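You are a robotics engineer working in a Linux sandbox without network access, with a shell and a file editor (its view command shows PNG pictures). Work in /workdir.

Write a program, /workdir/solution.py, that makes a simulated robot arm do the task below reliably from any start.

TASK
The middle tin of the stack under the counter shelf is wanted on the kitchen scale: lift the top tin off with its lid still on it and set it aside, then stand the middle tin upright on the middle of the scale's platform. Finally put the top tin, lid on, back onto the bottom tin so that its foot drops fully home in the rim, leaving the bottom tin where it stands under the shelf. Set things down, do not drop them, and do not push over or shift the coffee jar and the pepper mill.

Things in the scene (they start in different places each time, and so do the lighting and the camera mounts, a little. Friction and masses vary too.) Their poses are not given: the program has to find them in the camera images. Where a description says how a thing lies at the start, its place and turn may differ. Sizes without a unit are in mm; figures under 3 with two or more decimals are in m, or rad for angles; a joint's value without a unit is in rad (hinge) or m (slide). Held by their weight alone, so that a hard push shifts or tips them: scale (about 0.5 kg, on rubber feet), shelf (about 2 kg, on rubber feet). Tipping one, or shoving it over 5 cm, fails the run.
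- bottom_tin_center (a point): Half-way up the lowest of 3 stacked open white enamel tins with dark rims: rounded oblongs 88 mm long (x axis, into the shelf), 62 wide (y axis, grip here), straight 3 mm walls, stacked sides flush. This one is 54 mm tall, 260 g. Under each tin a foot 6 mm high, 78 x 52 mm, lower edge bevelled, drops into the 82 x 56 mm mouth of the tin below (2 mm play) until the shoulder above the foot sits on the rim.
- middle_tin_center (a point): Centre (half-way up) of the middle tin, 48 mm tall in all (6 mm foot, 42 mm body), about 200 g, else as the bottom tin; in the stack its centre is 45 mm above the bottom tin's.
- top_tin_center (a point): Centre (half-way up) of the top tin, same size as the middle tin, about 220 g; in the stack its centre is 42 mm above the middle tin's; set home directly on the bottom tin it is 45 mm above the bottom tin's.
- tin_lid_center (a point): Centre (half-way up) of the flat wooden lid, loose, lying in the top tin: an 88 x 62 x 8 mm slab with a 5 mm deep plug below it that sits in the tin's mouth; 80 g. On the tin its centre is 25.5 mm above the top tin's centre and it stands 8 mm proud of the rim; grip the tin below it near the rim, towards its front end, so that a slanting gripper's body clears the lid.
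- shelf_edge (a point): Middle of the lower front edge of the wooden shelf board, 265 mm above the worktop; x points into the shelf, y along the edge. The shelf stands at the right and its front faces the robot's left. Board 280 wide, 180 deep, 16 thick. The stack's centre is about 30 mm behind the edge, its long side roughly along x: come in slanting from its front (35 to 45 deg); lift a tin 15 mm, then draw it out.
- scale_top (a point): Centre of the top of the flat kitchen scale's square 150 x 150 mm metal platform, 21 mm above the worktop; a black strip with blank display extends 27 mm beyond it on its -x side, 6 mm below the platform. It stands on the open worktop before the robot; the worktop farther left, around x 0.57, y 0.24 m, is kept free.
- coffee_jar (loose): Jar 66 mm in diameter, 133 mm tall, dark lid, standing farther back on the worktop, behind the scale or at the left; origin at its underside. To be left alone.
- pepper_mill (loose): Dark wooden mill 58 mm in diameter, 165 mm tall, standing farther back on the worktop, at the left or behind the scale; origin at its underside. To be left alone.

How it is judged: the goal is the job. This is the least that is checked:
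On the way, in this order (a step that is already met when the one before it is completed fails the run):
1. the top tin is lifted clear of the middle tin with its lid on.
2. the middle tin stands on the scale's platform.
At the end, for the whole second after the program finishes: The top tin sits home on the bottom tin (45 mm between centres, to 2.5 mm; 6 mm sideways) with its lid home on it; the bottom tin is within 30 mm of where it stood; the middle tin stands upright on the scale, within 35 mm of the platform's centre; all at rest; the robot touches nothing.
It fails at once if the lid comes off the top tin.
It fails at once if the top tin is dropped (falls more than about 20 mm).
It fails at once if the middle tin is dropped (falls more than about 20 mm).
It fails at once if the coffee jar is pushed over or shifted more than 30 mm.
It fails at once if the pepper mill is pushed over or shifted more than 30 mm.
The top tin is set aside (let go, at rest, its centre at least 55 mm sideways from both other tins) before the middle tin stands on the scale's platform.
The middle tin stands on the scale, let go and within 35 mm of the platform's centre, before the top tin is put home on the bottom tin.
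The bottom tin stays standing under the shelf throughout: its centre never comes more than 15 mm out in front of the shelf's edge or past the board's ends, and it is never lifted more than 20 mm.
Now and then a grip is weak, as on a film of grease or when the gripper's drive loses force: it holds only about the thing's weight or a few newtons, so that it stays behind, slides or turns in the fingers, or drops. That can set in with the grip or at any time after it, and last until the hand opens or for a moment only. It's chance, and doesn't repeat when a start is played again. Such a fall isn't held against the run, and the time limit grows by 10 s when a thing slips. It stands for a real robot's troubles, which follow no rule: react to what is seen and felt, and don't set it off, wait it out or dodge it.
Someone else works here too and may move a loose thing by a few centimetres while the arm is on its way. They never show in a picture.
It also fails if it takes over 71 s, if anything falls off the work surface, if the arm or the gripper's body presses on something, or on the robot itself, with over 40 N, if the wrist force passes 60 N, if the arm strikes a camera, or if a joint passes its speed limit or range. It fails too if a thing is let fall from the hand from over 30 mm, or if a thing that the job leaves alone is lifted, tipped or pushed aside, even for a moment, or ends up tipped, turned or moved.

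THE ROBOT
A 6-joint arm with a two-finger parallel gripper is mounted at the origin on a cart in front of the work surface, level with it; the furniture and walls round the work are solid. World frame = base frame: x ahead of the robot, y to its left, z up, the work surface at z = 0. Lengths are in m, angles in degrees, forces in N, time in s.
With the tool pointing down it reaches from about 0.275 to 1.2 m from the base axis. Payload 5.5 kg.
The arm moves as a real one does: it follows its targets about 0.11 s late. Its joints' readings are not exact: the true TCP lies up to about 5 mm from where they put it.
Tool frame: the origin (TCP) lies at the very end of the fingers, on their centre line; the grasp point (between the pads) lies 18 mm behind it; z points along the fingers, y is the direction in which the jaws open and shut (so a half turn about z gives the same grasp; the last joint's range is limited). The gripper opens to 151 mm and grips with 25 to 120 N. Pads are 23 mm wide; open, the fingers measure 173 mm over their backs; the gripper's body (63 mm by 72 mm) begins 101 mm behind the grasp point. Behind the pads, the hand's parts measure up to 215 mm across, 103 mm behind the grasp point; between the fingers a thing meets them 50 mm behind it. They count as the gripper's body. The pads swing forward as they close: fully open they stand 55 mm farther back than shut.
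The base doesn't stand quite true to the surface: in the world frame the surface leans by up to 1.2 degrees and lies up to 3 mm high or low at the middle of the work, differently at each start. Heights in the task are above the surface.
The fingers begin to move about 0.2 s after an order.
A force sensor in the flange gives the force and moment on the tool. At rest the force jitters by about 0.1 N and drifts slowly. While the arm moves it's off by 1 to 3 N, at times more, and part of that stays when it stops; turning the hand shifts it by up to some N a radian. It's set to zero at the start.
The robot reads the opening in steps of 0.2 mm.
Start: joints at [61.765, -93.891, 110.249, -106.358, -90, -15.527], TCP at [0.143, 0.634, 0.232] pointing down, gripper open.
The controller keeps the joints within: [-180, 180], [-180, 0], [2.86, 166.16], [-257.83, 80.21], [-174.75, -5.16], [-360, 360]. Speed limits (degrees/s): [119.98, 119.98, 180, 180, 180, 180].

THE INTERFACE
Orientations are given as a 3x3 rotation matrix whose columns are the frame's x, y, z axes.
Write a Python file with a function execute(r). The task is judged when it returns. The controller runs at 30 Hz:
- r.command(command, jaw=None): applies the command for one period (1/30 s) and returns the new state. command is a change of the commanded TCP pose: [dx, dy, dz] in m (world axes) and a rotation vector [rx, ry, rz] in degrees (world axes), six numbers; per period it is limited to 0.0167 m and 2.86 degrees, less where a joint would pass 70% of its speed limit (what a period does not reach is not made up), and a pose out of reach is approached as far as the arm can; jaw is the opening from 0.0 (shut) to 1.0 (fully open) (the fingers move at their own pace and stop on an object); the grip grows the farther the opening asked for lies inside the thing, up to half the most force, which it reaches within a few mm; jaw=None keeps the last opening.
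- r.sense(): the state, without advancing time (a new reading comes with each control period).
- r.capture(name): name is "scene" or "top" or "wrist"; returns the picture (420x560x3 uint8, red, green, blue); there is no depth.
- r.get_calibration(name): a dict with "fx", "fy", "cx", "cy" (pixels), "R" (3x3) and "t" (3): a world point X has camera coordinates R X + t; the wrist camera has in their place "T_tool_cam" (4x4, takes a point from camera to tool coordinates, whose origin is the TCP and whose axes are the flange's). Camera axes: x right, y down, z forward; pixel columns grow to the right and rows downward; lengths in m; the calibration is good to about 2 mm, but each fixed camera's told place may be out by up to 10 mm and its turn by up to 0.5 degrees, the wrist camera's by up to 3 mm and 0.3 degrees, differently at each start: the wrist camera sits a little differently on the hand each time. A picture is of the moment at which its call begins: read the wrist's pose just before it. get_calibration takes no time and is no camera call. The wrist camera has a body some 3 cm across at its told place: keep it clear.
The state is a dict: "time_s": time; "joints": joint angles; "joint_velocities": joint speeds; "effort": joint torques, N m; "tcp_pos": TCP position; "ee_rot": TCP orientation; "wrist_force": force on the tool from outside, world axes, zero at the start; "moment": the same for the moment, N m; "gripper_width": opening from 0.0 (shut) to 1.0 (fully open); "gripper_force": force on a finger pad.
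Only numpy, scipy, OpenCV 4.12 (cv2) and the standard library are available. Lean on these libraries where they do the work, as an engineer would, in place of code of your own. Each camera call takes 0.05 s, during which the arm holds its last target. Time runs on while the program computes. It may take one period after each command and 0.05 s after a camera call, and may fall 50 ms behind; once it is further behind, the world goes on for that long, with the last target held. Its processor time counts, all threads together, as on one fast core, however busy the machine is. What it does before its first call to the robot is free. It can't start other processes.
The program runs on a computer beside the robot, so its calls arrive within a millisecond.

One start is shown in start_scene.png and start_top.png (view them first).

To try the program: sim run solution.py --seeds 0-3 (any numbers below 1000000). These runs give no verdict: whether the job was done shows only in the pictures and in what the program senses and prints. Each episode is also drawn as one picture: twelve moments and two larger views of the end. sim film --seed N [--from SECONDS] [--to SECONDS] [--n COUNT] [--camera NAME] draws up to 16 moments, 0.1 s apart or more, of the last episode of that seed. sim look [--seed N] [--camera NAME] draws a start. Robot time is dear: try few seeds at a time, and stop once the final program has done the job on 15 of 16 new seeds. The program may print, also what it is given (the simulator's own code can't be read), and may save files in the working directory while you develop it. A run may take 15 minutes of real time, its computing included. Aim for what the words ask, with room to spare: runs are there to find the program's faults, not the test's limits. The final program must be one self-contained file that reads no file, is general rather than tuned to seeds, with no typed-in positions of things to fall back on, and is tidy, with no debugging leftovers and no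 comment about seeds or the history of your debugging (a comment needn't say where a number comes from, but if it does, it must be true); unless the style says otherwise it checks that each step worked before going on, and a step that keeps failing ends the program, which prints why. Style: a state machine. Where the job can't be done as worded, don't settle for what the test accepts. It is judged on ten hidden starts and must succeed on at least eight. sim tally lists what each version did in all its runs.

View /workdir/start_scene.png

View /workdir/start_top.png

```bash
cd /workdir; ls -la; sim --help; sim run --help; sim look --help; sim film --help; nproc; python3 -V
```

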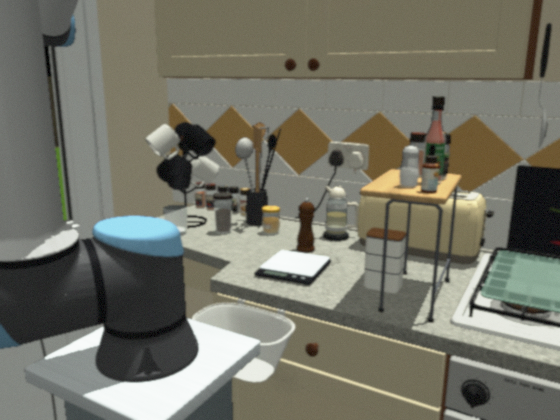

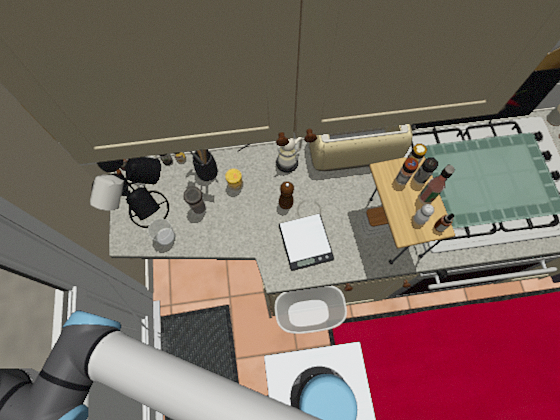

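```text
total 756
drwxr-xr-x  3 agent agent   4096 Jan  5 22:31 .
drwxr-xr-x 23 root  root    4096 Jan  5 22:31 ..
drwxr-xr-x  2 agent agent   4096 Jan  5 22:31 pics
-rw-r--r--  1 agent agent 361100 Jan  1  1970 start_scene.png
-rw-r--r--  1 agent agent 397216 Jan  1  1970 start_top.png
usage: sim [-h] {run,look,film,tally} ...

positional arguments:
  {run,look,film,tally}

options:
  -h, --help            show this help message and exit
usage: sim run [-h] [--seeds SEEDS] [--film] program

positional arguments:
  program

options:
  -h, --help     show this help message and exit
  --seeds SEEDS
  --film
usage: sim look [-h] [--seed SEED] [--camera CAMERA]

options:
  -h, --help       show this help message and exit
  --seed SEED
  --camera CAMERA
usage: sim film [-h] [--seed SEED] [--from START] [--to STOP] [--n N]
                [--camera CAMERA]

options:
  -h, --help       show this help message and exit
  --seed SEED
  --from START
  --to STOP
  --n N
  --camera CAMERA
4
Python 3.13.15
```

```bash
cd /workdir; mkdir -p d; cat > p0.py <<'E'
import numpy as np, cv2, pickle, os
def execute(r):
    s=r.sense()
    D={'s':s}
    for n in ('scene','top','wrist'):
        D[n]=(r.capture(n),r.get_calibration(n))
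    np.set_printoptions(precision=4,suppress=True)
    print(s)
    for n in ('scene','top','wrist'):
        c=D[n][1]; print(n,c)
        if 'R' in c: print(-np.array(c['R']).T@np.array(c['t']))
    k=int(D['top'][0].sum())
    print(k,os.getcwd())
    pickle.dump(D,open(f'd/s_{k}.pkl','wb'))
E
sim run p0.py --seeds 0-1; for i in 1 2 3 4 5 6 7 8; do sim look --seed $i --camera top; done; sim look --seed 1 --camera wrist; ls pics d; sim tally
```

```text
seed 0: ran (1.45 s)
  peaks (forces smoothed over 0.04 s; joint_speed as a share of its limit): {'wrist_N': 0.03, 'joint_speed': 0.0}
  printed:
    {'time_s': 0.0, 'joints': array([  61.7647,  -93.8907,  110.2489, -106.3581,  -90.0001,  -15.5277]), 'joint_velocities': array([ 0.0839, -0.0517, -0.1512, -0.0988, -0.1047, -0.0132]), 'effort': array([  0.0973, -41.1539, -47.0176,  -4.4976,  -0.0088,   0.0063]), 'tcp_pos': array([0.143 , 0.6341, 0.232 ]), 'ee_rot': array([[ 0.22  ,  0.9755,  0.    ],
           [ 0.9755, -0.22  , -0.    ],
           [-0.    ,  0.    , -1.    ]]), 'wrist_force': array([0., 0., 0.]), 'moment': array([-0.0001, -0.0009,  0.0005]), 'gripper_force': 0.0, 'gripper_width': 0.9994827586206897}
    scene {'fx': 492.97314626158095, 'fy': 492.97314626158095, 'cx': 282.72123066597925, 'cy': 206.49010780885152, 'R': array([[ 0.4729, -0.88  , -0.0447],
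           [-0.2154, -0.0663, -0.9743],
           [ 0.8544,  0.4704, -0.2209]]), 't': array([-0.2649,  0.2946,  0.9381])}
    [-0.6127 -0.6549  0.4824]
    top {'fx': 404.1364542995412, 'fy': 404.1364542995412, 'cx': 279.97268090853595, 'cy': 207.84438487310018, 'R': array([[-0.1739, -0.9847, -0.0085],
           [-0.9062,  0.1634, -0.3899],
           [ 0.3853, -0.0602, -0.9208]]), 't': array([0.1497, 0.618 , 1.2395])}
    [0.1085 0.121  1.3836]
    wrist {'fx': 294.3198451156039, 'fy': 294.3198451156039, 'cx': 275.9090273872683, 'cy': 208.19500091266903, 'T_tool_cam': array([[-0.0002, -0.9427, -0.3337,  0.0891],
           [ 1.    , -0.    , -0.0005,  0.0052],
           [ 0.0004, -0.3337,  0.9427, -0.2234],
           [ 0.    ,  0.    ,  0.    ,  1.    ]])}
    78325598 /workdir
seed 1: ran (1.45 s)
  peaks (forces smoothed over 0.04 s; joint_speed as a share of its limit): {'wrist_N': 0.06, 'joint_speed': 0.0}
  printed:
    {'time_s': 0.0, 'joints': array([  61.7649,  -93.8905,  110.2486, -106.3583,  -90.0001,  -15.527 ]), 'joint_velocities': array([-0.0357,  0.029 , -0.1357, -0.0206,  0.2004,  0.1625]), 'effort': array([ -0.8757, -39.6401, -47.2954,  -4.5531,  -0.0183,   0.0146]), 'tcp_pos': array([0.143 , 0.6341, 0.232 ]), 'ee_rot': array([[ 0.22  ,  0.9755,  0.    ],
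           [ 0.9755, -0.22  ,  0.    ],
           [ 0.    ,  0.    , -1.    ]]), 'wrist_force': array([0., 0., 0.]), 'moment': array([0.0099, 0.0066, 0.0037]), 'gripper_force': 0.0, 'gripper_width': 0.9994827586206897}
    scene {'fx': 492.97314626158095, 'fy': 492.97314626158095, 'cx': 282.72123066597925, 'cy': 206.49010780885152, 'R': array([[ 0.4817, -0.8762, -0.0127],
           [-0.2163, -0.1049, -0.9707],
           [ 0.8492,  0.4703, -0.2401]]), 't': array([-0.2624,  0.2983,  0.9158])}
    [-0.5868 -0.6294  0.5061]
    top {'fx': 404.1364542995412, 'fy': 404.1364542995412, 'cx': 279.97268090853595, 'cy': 207.84438487310018, 'R': array([[-0.2245, -0.9744, -0.0078],
           [-0.9099,  0.2125, -0.3564],
           [ 0.3489, -0.0729, -0.9343]]), 't': array([0.1644, 0.5787, 1.2547])}
    [0.1257 0.1287 1.3798]
    wrist {'fx': 294.3198451156039, 'fy': 294.3198451156039, 'cx': 275.9090273872683, 'cy': 208.19500091266903, 'T_tool_cam': array([[-0.0002, -0.9427, -0.3337,  0.0891],
           [ 1.    , -0.    , -0.0005,  0.0052],
           [ 0.0004, -0.3337,  0.9427, -0.2234],
           [ 0.    ,  0.    ,  0.    ,  1.    ]])}
    76931336 /workdir
2 run
picture: /workdir/pics/look_1.png
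picture: /workdir/pics/look_2.png
picture: /workdir/pics/look_3.png
picture: /workdir/pics/look_4.png
picture: /workdir/pics/look_5.png
picture: /workdir/pics/look_6.png
picture: /workdir/pics/look_7.png
picture: /workdir/pics/look_8.png
picture: /workdir/pics/look_9.png
d:
s_76931336.pkl
s_78325598.pkl

pics:
look_1.png
look_2.png
look_3.png
look_4.png
look_5.png
look_6.png
look_7.png
look_8.png
look_9.png
version 1, p0.py: 2 runs, on seeds 0-1; peak wrist force 0 N, highest fall 0 mm, largest shift of a thing to be left alone 0 mm
The program as it stands hasn't run.
```

```bash
cd /workdir; python3 -c "
import cv2,numpy as np
I=[cv2.imread(f'pics/look_{i}.png') for i in range(1,9)];print(I[0].shape)
I=[cv2.resize(i[100:320,140:500],None,fx=2,fy=2,interpolation=cv2.INTER_CUBIC) for i in I]
cv2.imwrite('m.png',np.vstack([np.hstack(I[i:i+2]) for i in range(0,8,2)]))"
```

View /workdir/m.png

View /workdir/pics/look_9.png

```text
(420, 560, 3)
```

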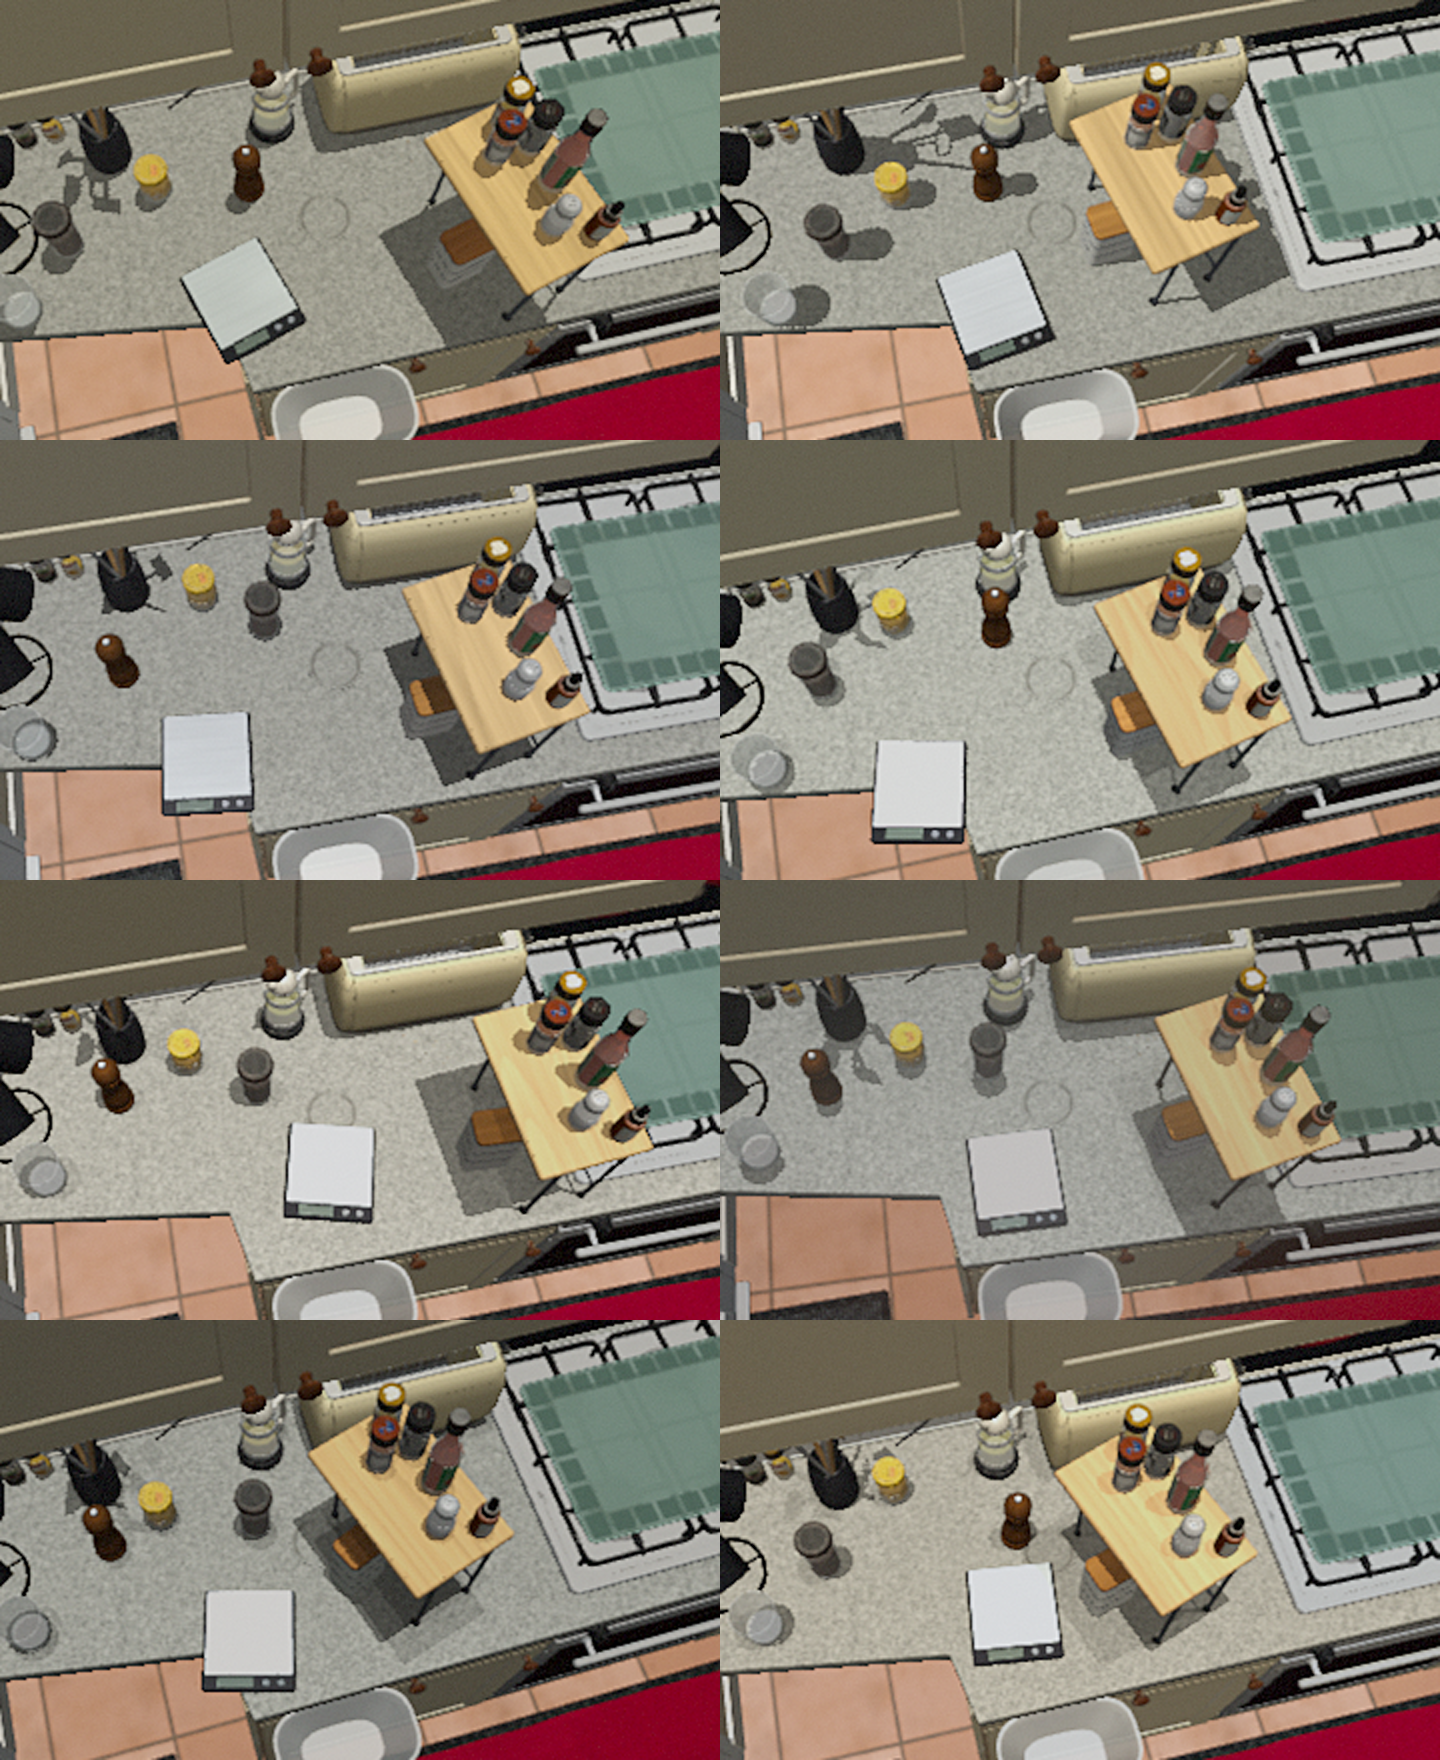

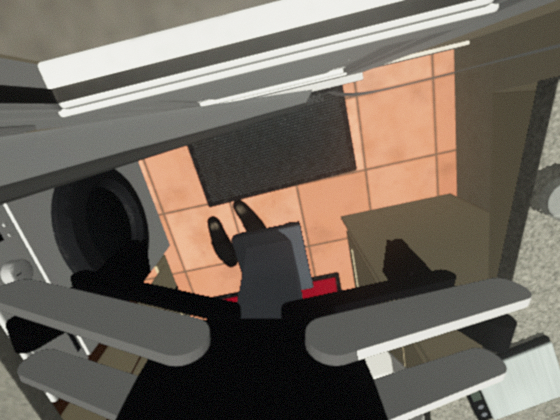

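```bash
cd /workdir; cat > t1.py <<'E'
import pickle,cv2,numpy as np
D=pickle.load(open('d/s_76931336.pkl','rb'))
im,c=D['top']
xs=np.arange(1.05,0.25,-0.001);ys=np.arange(0.8,-0.55,-0.001)
X,Y=np.meshgrid(xs,ys,indexing='ij');P=np.stack([X,Y,0*X],-1)@c['R'].T+c['t']
o=cv2.remap(im,(c['fx']*P[...,0]/P[...,2]+c['cx']).astype('f'),(c['fy']*P[...,1]/P[...,2]+c['cy']).astype('f'),cv2.INTER_CUBIC)[...,::-1].copy()
for x in np.arange(.3,1.05,.1):
  for y in np.arange(-.5,.8,.1):
    p=(int((0.8-y)*1000),int((1.05-x)*1000));cv2.circle(o,p,2,(0,0,255),-1);cv2.putText(o,f'{x:.1f},{y:.1f}',p,0,.35,(255,0,0))
cv2.imwrite('m.png',o)
def fk(q,d,a):
    T=np.eye(4);al=[np.pi/2,0,0,np.pi/2,-np.pi/2,0]
    for i in range(6):
        c,s=np.cos(q[i]),np.sin(q[i]);ca,sa=np.cos(al[i]),np.sin(al[i])
        T=T@np.array([[c,-s*ca,s*sa,a[i]*c],[s,c*ca,-c*sa,a[i]*s],[0,sa,ca,d[i]],[0,0,0,1]])
    return T
q=np.radians(D['s']['joints'])
print(fk(q,[.1807,0,0,.17415,.11985,.11655],[0,-.6127,-.57155,0,0,0]).round(4))
E
python3 t1.py
```

View /workdir/m.png

```text
[[-0.9755  0.22   -0.     -0.1431]
 [ 0.22    0.9755 -0.     -0.6345]
 [ 0.     -0.     -1.      0.5145]
 [ 0.      0.      0.      1.    ]]
```

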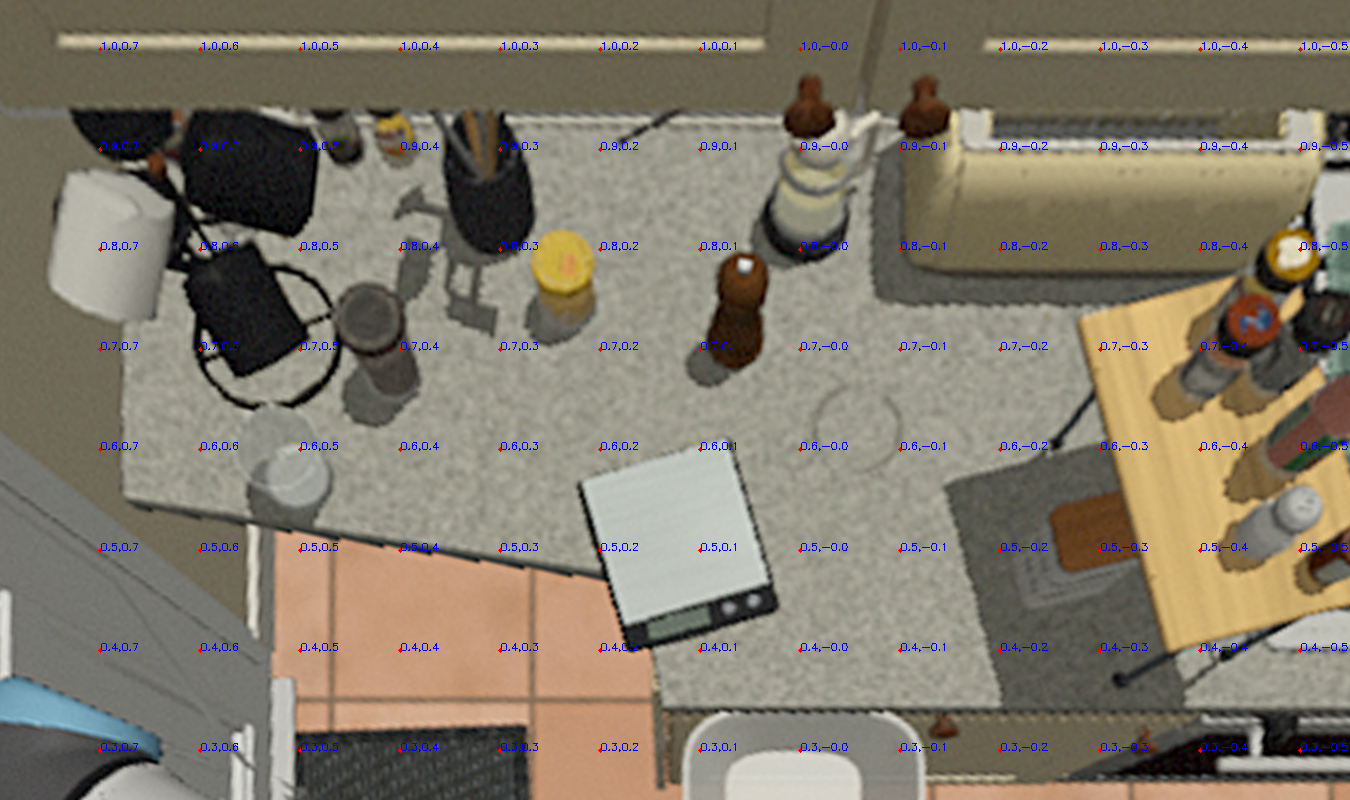

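```bash
cd /workdir; cat > p0.py <<'E'
import numpy as np, pickle
def execute(r):
    D={'s':r.sense()}
    for n in ('scene','top','wrist'):
        D[n]=(r.capture(n),r.get_calibration(n))
    k=int(D['top'][0].sum())
    print('KEY',k)
    pickle.dump(D,open(f'd/s_{k}.pkl','wb'))
E
mv d/s_78325598.pkl d/start0.pkl; mv d/s_76931336.pkl d/start1.pkl
sim run p0.py --seeds 2-11 | awk '/^seed/{s=$2+0} /KEY/{system("mv d/s_"$2".pkl d/start"s".pkl")}'; ls d
cat > t2.py <<'E'
import pickle,cv2,numpy as np
O=[];S=[]
for i in range(12):
    D=pickle.load(open(f'd/start{i}.pkl','rb'))
    im,c=D['top']
    xs=np.arange(.85,0.3,-0.002);ys=np.arange(0.55,-0.45,-0.002)
    X,Y=np.meshgrid(xs,ys,indexing='ij');P=np.stack([X,Y,0*X+.02],-1)@c['R'].T+c['t']
    o=cv2.remap(im,(c['fx']*P[...,0]/P[...,2]+c['cx']).astype('f'),(c['fy']*P[...,1]/P[...,2]+c['cy']).astype('f'),cv2.INTER_CUBIC)[...,::-1].copy()
    cv2.circle(o,(155,140),3,(0,0,255),-1)
    O.append(o);S.append(cv2.resize(D['scene'][0][150:330,180:500,::-1],(500,275),interpolation=cv2.INTER_CUBIC))
cv2.imwrite('m.png',np.vstack([np.hstack(O[i:i+3]) for i in range(0,12,3)]))
cv2.imwrite('m2.png',np.vstack([np.hstack(S[i:i+3]) for i in range(0,12,3)]))
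E
python3 t2.py
```

View /workdir/m.png

View /workdir/m2.png

```text
start0.pkl
start1.pkl
start10.pkl
start11.pkl
start2.pkl
start3.pkl
start4.pkl
start5.pkl
start6.pkl
start7.pkl
start8.pkl
start9.pkl
```

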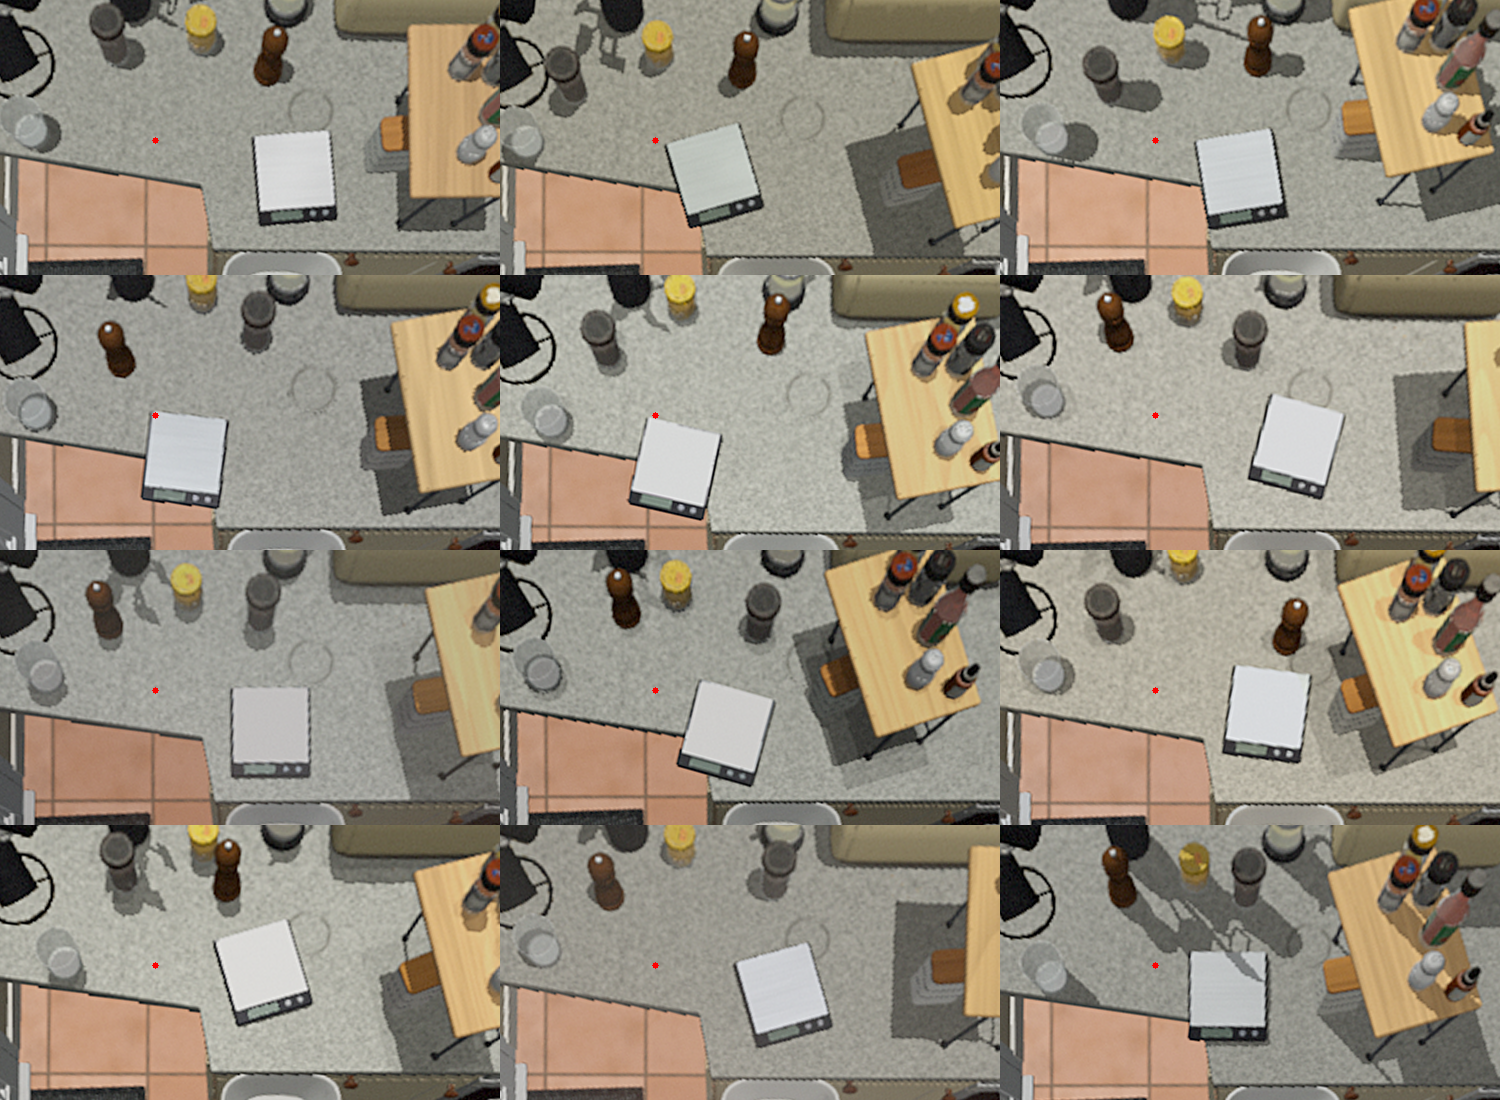

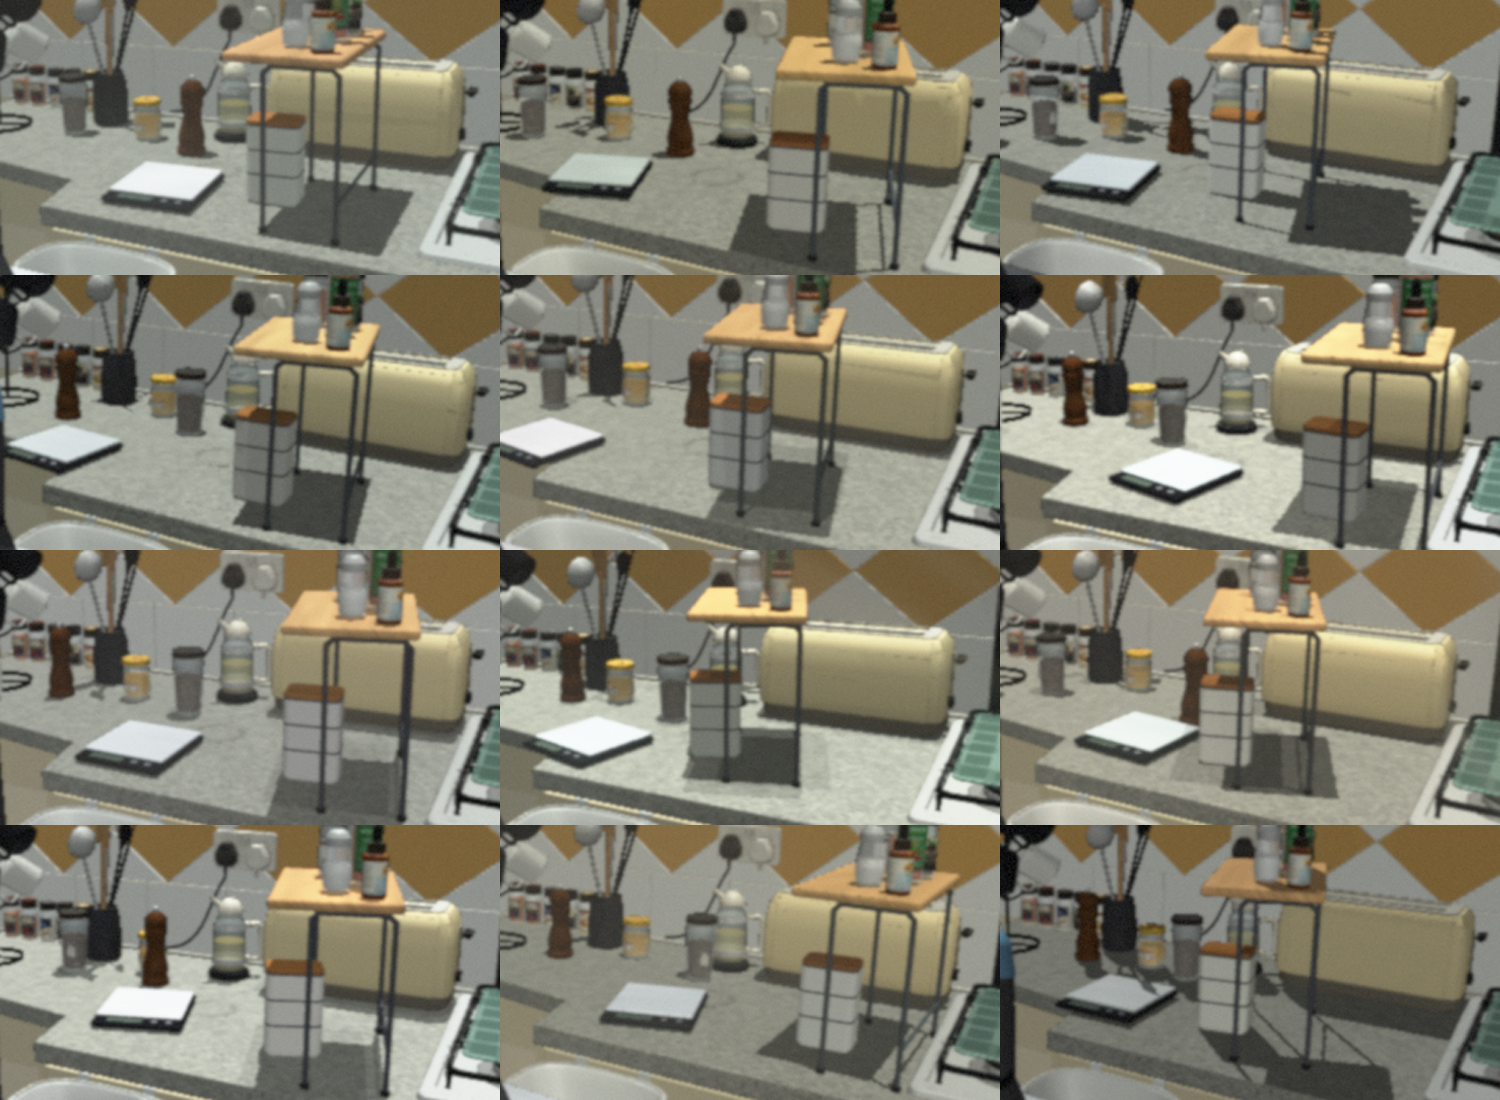

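```bash
cd /workdir; cat > coarse.py <<'E'
import cv2, numpy as np
from scipy.spatial.transform import Rotation
def rot_z(a):
    c,s=np.cos(a),np.sin(a); return np.array([[c,-s,0],[s,c,0],[0,0,1.]])
class View:
    def __init__(s,image,cal,state=None):
        s.image=image; s.f=np.array([cal['fx'],cal['fy']]); s.c=np.array([cal['cx'],cal['cy']])
        if state is None:
            s.R=np.array(cal['R']).T; s.p=-s.R@cal['t']
        else:
            T=np.array(cal['T_tool_cam']); s.R=state['ee_rot']@T[:3,:3]; s.p=state['tcp_pos']+state['ee_rot']@T[:3,3]
    def project(s,P):
        Q=(P-s.p)@s.R; return Q[...,:2]/np.maximum(Q[...,2:],1e-3)*s.f+s.c
class Map:
    def __init__(s,view,z,xr,yr,cell):
        s.o=np.array([xr[0],yr[0]]); s.cell=cell
        X,Y=np.meshgrid(np.arange(*xr,cell),np.arange(*yr,cell),indexing='ij')
        s.xy=np.stack([X,Y],-1)
        uv=view.project(np.stack([X,Y,np.full_like(X,z)],-1)).astype(np.float32)
        s.image=cv2.remap(view.image,uv,None,cv2.INTER_LINEAR)
    def match(s,feature,pattern,radius,yaws):
        n=int(radius/s.cell); g=np.arange(-n,n+1)*s.cell; X,Y=np.meshgrid(g,g,indexing='ij'); best=(-1,None,None)
        for a in yaws:
            c,si=np.cos(a),np.sin(a)
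            t=cv2.GaussianBlur(pattern(c*X+si*Y,c*Y-si*X).astype(np.float32),(3,3),0.6)
            sc=cv2.matchTemplate(feature.astype(np.float32),t,cv2.TM_CCORR)
            _,v,_,(j,i)=cv2.minMaxLoc(sc)
            if v>best[0]: best=(v,s.xy[i+n,j+n],a)
        return best
def contrast(a,b): return a/a.sum()-b/b.sum()
def box(x,y,x0,x1,h): return (x>x0)&(x<x1)&(abs(y)<h)
def find_shelf(v):
    m=Map(v,.281,(.15,.9),(-.6,.2),.004)
    h,s,val=cv2.split(cv2.cvtColor(m.image,cv2.COLOR_RGB2HSV))
    wood=(h>=12)&(h<=25)&(s>75)&(s<165)&(val>130)
    def pat(x,y):
        b=box(x,y,0,.06,.14); return contrast(b,box(x,y,-.025,.06,.165)&~b)
    return m.match(wood,pat,.18,np.radians(np.arange(-115,-40,2.)))
def find_scale(v):
    m=Map(v,.021,(.22,.82),(-.3,.45),.003)
    g=np.log(m.image.min(2)+20.)
    def pat(x,y):
        p=box(x,y,-.073,.073,.073)
        return contrast(p,box(x,y,-.102,-.077,.075))+contrast(p&~box(x,y,-.063,.063,.063),box(x,y,-.081,.081,.081)&~box(x,y,-.076,.076,.076))
    return m.match(g,pat,.135,np.radians(np.arange(-36,37,3.)))
E
cat > t3.py <<'E'
from coarse import *
import pickle,time
from scipy.optimize import least_squares
d=[.1807,0,0,.17415,.11985,.11655+.2825];a=[0,-.6127,-.57155,0,0,0];al=[np.pi/2,0,0,np.pi/2,-np.pi/2,0]
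def fk(q):
    T=np.diag([-1,-1,1,1.]);L=[]
    for i in range(6):
        c,s=np.cos(q[i]),np.sin(q[i]);ca,sa=np.cos(al[i]),np.sin(al[i])
        T=T@np.array([[c,-s*ca,s*sa,a[i]*c],[s,c*ca,-c*sa,a[i]*s],[0,sa,ca,d[i]],[0,0,0,1]]);L.append(T)
    return L
q0=np.radians([61.765,-93.891,110.249,-106.358,-90,-15.527]);R0=np.array([[.22,.9755,0],[.9755,-.22,0],[0,0,-1]]);Rt=fk(q0)[-1][:3,:3].T@R0
def hand(y,s=np.radians(40)): return rot_z(y)@np.array([[np.sin(s),0,np.cos(s)],[0,-1,0],[np.cos(s),0,-np.sin(s)]])
def ik(p,R):
    f=lambda q:np.r_[fk(q)[-1][:3,3]-p,Rotation.from_matrix(fk(q)[-1][:3,:3]@Rt@R.T).as_rotvec()*.3]
    q=least_squares(f,np.radians([0,-100,140,-130,-70,0])).x;L=fk(q)
    n=L[0][:3,2];A=L[0][:3,3]+.176*n;B=L[1][:3,3]+.176*n;w=L[3][:3,3];t=np.clip((w-A)@(B-A)/.375,0,1)
    return np.degrees(q).round(),round(np.linalg.norm(A+t*(B-A)-w),3)
if __name__=='__main__':
  for i in range(12):
    D=pickle.load(open(f'd/start{i}.pkl','rb'));v=View(*D['top']);t=time.process_time()
    s=find_shelf(v);c=find_scale(v)
    print(i,round(s[0],2),s[1].round(3),np.degrees(s[2]).round(),'|',round(c[0],2),c[1].round(3),np.degrees(c[2]).round(),round(time.process_time()-t,3))
    u=rot_z(s[2])[:,0];e=np.r_[s[1],0]
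    print('    ',*ik(e+.03*u+[0,0,.07],hand(s[2])),*ik(e-.1*u+[0,0,.09],hand(s[2]+.15)),*ik(np.r_[c[1],.045],hand(-1.3)))
E
python3 t3.py
```

```text
0 0.87 [ 0.53  -0.192] -89.0 | 1.73 [ 0.508 -0.039] 6.0 0.042
     [ -10.  -82.  140. -161. -139.   73.] 0.365 [   4.  -87.  140. -150. -140.   82.] 0.364 [  10.  -83.  145. -157. -140.   82.] 0.332
1 0.92 [ 0.478 -0.228] -75.0 | 1.57 [0.511 0.126] 18.0 0.062
     [ -20.  -84.  153. -193. -129.   43.] 0.261 [  -5.  -96.  157. -181. -133.   50.] 0.222 [  28.  -80.  132. -128. -139.  108.] 0.424
2 0.84 [ 0.558 -0.128] -77.0 | 1.73 [0.505 0.072] 9.0 0.059
     [  -4.  -81.  142. -170. -137.   65.] 0.351 [  10.  -88.  144. -159. -139.   73.] 0.339 [  23.  -82.  137. -136. -139.  101.] 0.39
3 0.94 [ 0.49  -0.188] -81.0 | 1.33 [0.493 0.18 ] -6.0 0.06
     [ -12.  -85.  148. -176. -136.   59.] 0.3 [   4.  -93.  150. -162. -138.   70.] 0.287 [  33.  -78.  128. -120. -137.  116.] 0.448
4 0.94 [ 0.482 -0.144] -79.0 | 1.56 [0.475 0.198] -12.0 0.061
     [  -6.  -87.  149. -172. -137.   64.] 0.293 [  10.  -95.  149. -156. -139.   76.] 0.29 [  35.  -78.  128. -117. -136.  119.] 0.451
5 0.88 [ 0.49  -0.296] -85.0 | 1.4 [ 0.52  -0.045] -15.0 0.057
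     [ -25.  -81.  147. -186. -132.   49.] 0.313 [ -11.  -90.  151. -177. -134.   55.] 0.277 [   9.  -82.  144. -159. -140.   81.] 0.337
6 0.89 [ 0.51  -0.252] -79.0 | 1.07 [0.499 0.009] 0.0 0.055
     [ -20.  -82.  148. -188. -131.   47.] 0.305 [  -6.  -91.  152. -179. -134.   53.] 0.267 [  16.  -84.  142. -147. -140.   91.] 0.351
7 0.93 [ 0.534 -0.1  ] -71.0 | 1.53 [0.496 0.096] -15.0 0.055
     [  -2.  -83.  147. -176. -136.   59.] 0.315 [  13.  -91.  148. -163. -138.   69.] 0.3 [  26.  -82.  136. -132. -139.  105.] 0.4
8 0.86 [ 0.518 -0.12 ] -71.0 | 1.51 [0.535 0.015] -6.0 0.055
     [  -5.  -84.  149. -180. -135.   56.] 0.297 [  11.  -93.  151. -167. -137.   65.] 0.278 [  16.  -81.  139. -147. -140.   90.] 0.377
9 0.95 [ 0.498 -0.232] -75.0 | 1.32 [0.568 0.027] 18.0 0.051
     [ -19.  -83.  151. -192. -129.   43.] 0.28 [  -5.  -93.  155. -182. -132.   50.] 0.238 [  16.  -78.  135. -146. -140.   91.] 0.403
10 0.9 [ 0.542 -0.292] -91.0 | 1.32 [ 0.523 -0.012] 15.0 0.059
     [ -20.  -78.  139. -172. -136.   61.] 0.377 [  -7.  -84.  141. -164. -138.   68.] 0.356 [  13.  -82.  142. -152. -140.   86.] 0.355
11 0.87 [ 0.49  -0.096] -73.0 | 1.8 [0.52  0.096] 0.0 0.057
     [  -1.  -87.  150. -173. -137.   63.] 0.288 [  16.  -95.  150. -156. -139.   75.] 0.286 [  24.  -80.  134. -133. -139.  104.] 0.412
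```

```bash
cd /workdir; cat coarse.py > p1.py; cat >> p1.py <<'E'
import pickle
def hand(y,s): return rot_z(y)@np.array([[np.sin(s),0,np.cos(s)],[0,-1,0],[np.cos(s),0,-np.sin(s)]])
SL=np.radians(40)
def execute(r):
    s=r.sense(); im=r.capture('top'); k=int(im.sum()); print('KEY',k); v=View(im,r.get_calibration('top'))
    sh=find_shelf(v); sc=find_scale(v)
    cur=np.r_[s['tcp_pos'],np.arctan2(s['ee_rot'][1,0],s['ee_rot'][0,0]),np.pi/2]; L=[]
    def move(g,T):
        nonlocal cur
        a=cur.copy();n=int(T*30)
        for i in range(1,n+1):
            q=a+(g-a)*(1-np.cos(np.pi*i/n))/2
            s=r.command(np.r_[q[:3]-cur[:3],Rotation.from_matrix(hand(*q[3:])@hand(*cur[3:]).T).as_rotvec(degrees=True)]);cur=q
        for i in range(12):
            s=r.command(np.zeros(6))
            if i%3==2: print(i,((s['tcp_pos']-cur[:3])*1e3).round(2),Rotation.from_matrix(s['ee_rot']@hand(*cur[3:]).T).as_rotvec(degrees=True).round(2),s['wrist_force'].round(2))
    def snap():
        s=r.sense();L.append((r.capture('wrist'),r.get_calibration('wrist'),s))
    u=rot_z(sh[2])[:,0];e=np.r_[sh[1],0]
    move(np.r_[np.r_[sc[1],.19]-.2*u,sh[2],np.radians(50)],3.2);snap()
    move(np.r_[e-.09*u+[0,0,.15],sh[2],SL],1.3);snap()
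    for j in (.6,.41,0):
        w=[]
        for i in range(24): w.append(round(r.command(np.zeros(6),j)['gripper_width']*151,1))
        print(w);snap()
    pickle.dump(L,open(f'd/s_{k}.pkl','wb'))
E
cat > run.sh <<'E'
# usage: run.sh prog seeds tag
sim run $1 --seeds $2 | tee last.log | awk -v t=$3 '/^seed/{s=$2+0} /KEY/{system("mv d/s_"$2".pkl d/"t s".pkl");next} {print}'
E
bash run.sh p1.py 1-2 a; python3 -c "
import pickle,cv2,numpy as np
L=pickle.load(open('d/a1.pkl','rb'));M=pickle.load(open('d/a2.pkl','rb'))
I=[cv2.resize(x[0][...,::-1],None,fx=1.5,fy=1.5,interpolation=cv2.INTER_CUBIC) for x in (L[0],L[1],L[2],M[1],M[3],M[4])]
cv2.imwrite('m.png',np.vstack([np.hstack(I[i:i+2]) for i in range(0,6,2)]))"
```

View /workdir/m.png

```text
seed 1: ran (9.3 s)
  peaks (forces smoothed over 0.04 s; joint_speed as a share of its limit): {'wrist_N': 2.28, 'joint_speed': 0.46}
  printed:
    2 [-0.07  0.15 -0.05] [0.02 0.01 0.08] [-9.72  9.22 -3.55]
    5 [ 0.05  0.03 -0.03] [0.   0.   0.01] [-9.82  9.85 -3.4 ]
    8 [ 0.01 -0.01 -0.01] [-0.  0.  0.] [-9.51  9.86 -3.42]
    11 [ 0. -0.  0.] [-0.  0.  0.] [-9.71  9.76 -3.55]
    2 [-0.07 15.98  1.13] [ 0.04  0.04 -0.04] [-9.39  9.12 -4.88]
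    5 [ 0.   14.71  1.19] [ 0.    0.01 -0.03] [-9.38  9.83 -4.37]
    8 [ 0.1  14.64  1.24] [ 0.    0.   -0.01] [-9.37  9.89 -4.31]
    11 [ 0.13 14.66  1.27] [-0.  0. -0.] [-9.37  9.77 -4.33]
    [150.9, 150.9, 150.9, 150.9, 150.9, 150.9, 148.3, 144.7, 141.0, 136.8, 132.1, 127.0, 121.7, 116.0, 109.8, 103.3, 96.7, 91.4, 90.7, 90.5, 90.5, 90.5, 90.5, 90.5]
    [90.5, 90.5, 90.5, 90.5, 90.5, 90.5, 86.7, 81.7, 76.3, 71.0, 65.5, 62.4, 62.0, 62.0, 62.0, 62.0, 62.0, 62.0, 62.0, 62.0, 62.0, 62.0, 62.0, 62.0]
    [62.0, 62.0, 62.0, 62.0, 62.0, 62.0, 58.2, 52.9, 47.6, 42.3, 37.0, 31.6, 26.3, 20.8, 15.5, 10.2, 4.9, 0.7, 0.0, 0.0, 0.0, 0.0, 0.0, -0.0]
seed 2: ran (9.3 s)
  peaks (forces smoothed over 0.04 s; joint_speed as a share of its limit): {'wrist_N': 1.56, 'joint_speed': 0.39}; upsets: ['scale was moved 19 mm at 4.4 s']
  printed:
    2 [-0.07  0.18 -0.03] [0.02 0.01 0.08] [-3.65  1.15 -0.23]
    5 [ 0.05  0.03 -0.02] [0.   0.   0.01] [-4.23  1.41 -0.5 ]
    8 [ 0.01 -0.   -0.01] [-0.  0.  0.] [-3.98  1.31 -0.34]
    11 [0.01 0.   0.01] [ 0.  0. -0.] [-4.08  1.34 -0.45]
    2 [-0.4   0.84 -0.08] [ 0.03  0.03 -0.02] [-3.68  0.5  -1.42]
    5 [-0.1   0.03 -0.08] [ 0.    0.01 -0.01] [-4.19  1.62 -0.87]
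    8 [-0.02 -0.02 -0.02] [ 0.    0.   -0.01] [-4.35  1.61 -0.68]
    11 [ 0.   -0.01 -0.  ] [-0.  0. -0.] [-4.39  1.49 -0.56]
    [150.9, 150.9, 150.9, 150.9, 150.9, 150.9, 148.3, 144.7, 141.0, 136.8, 132.1, 127.0, 121.7, 116.0, 109.8, 103.3, 96.7, 91.4, 90.7, 90.5, 90.5, 90.5, 90.5, 90.5]
    [90.5, 90.5, 90.5, 90.5, 90.5, 90.5, 86.7, 81.7, 76.3, 71.0, 65.5, 62.4, 62.0, 62.0, 62.0, 62.0, 62.0, 62.0, 62.0, 62.0, 62.0, 62.0, 62.0, 62.0]
    [62.0, 62.0, 62.0, 62.0, 62.0, 62.0, 58.2, 52.9, 47.6, 42.3, 37.0, 31.6, 26.3, 20.8, 15.5, 10.2, 4.9, 0.7, 0.0, 0.0, 0.0, 0.0, 0.0, -0.0]
seed 1 drawn, picture: /workdir/pics/film_14_1.png
seed 2 drawn, picture: /workdir/pics/film_14_2.png
2 run
```

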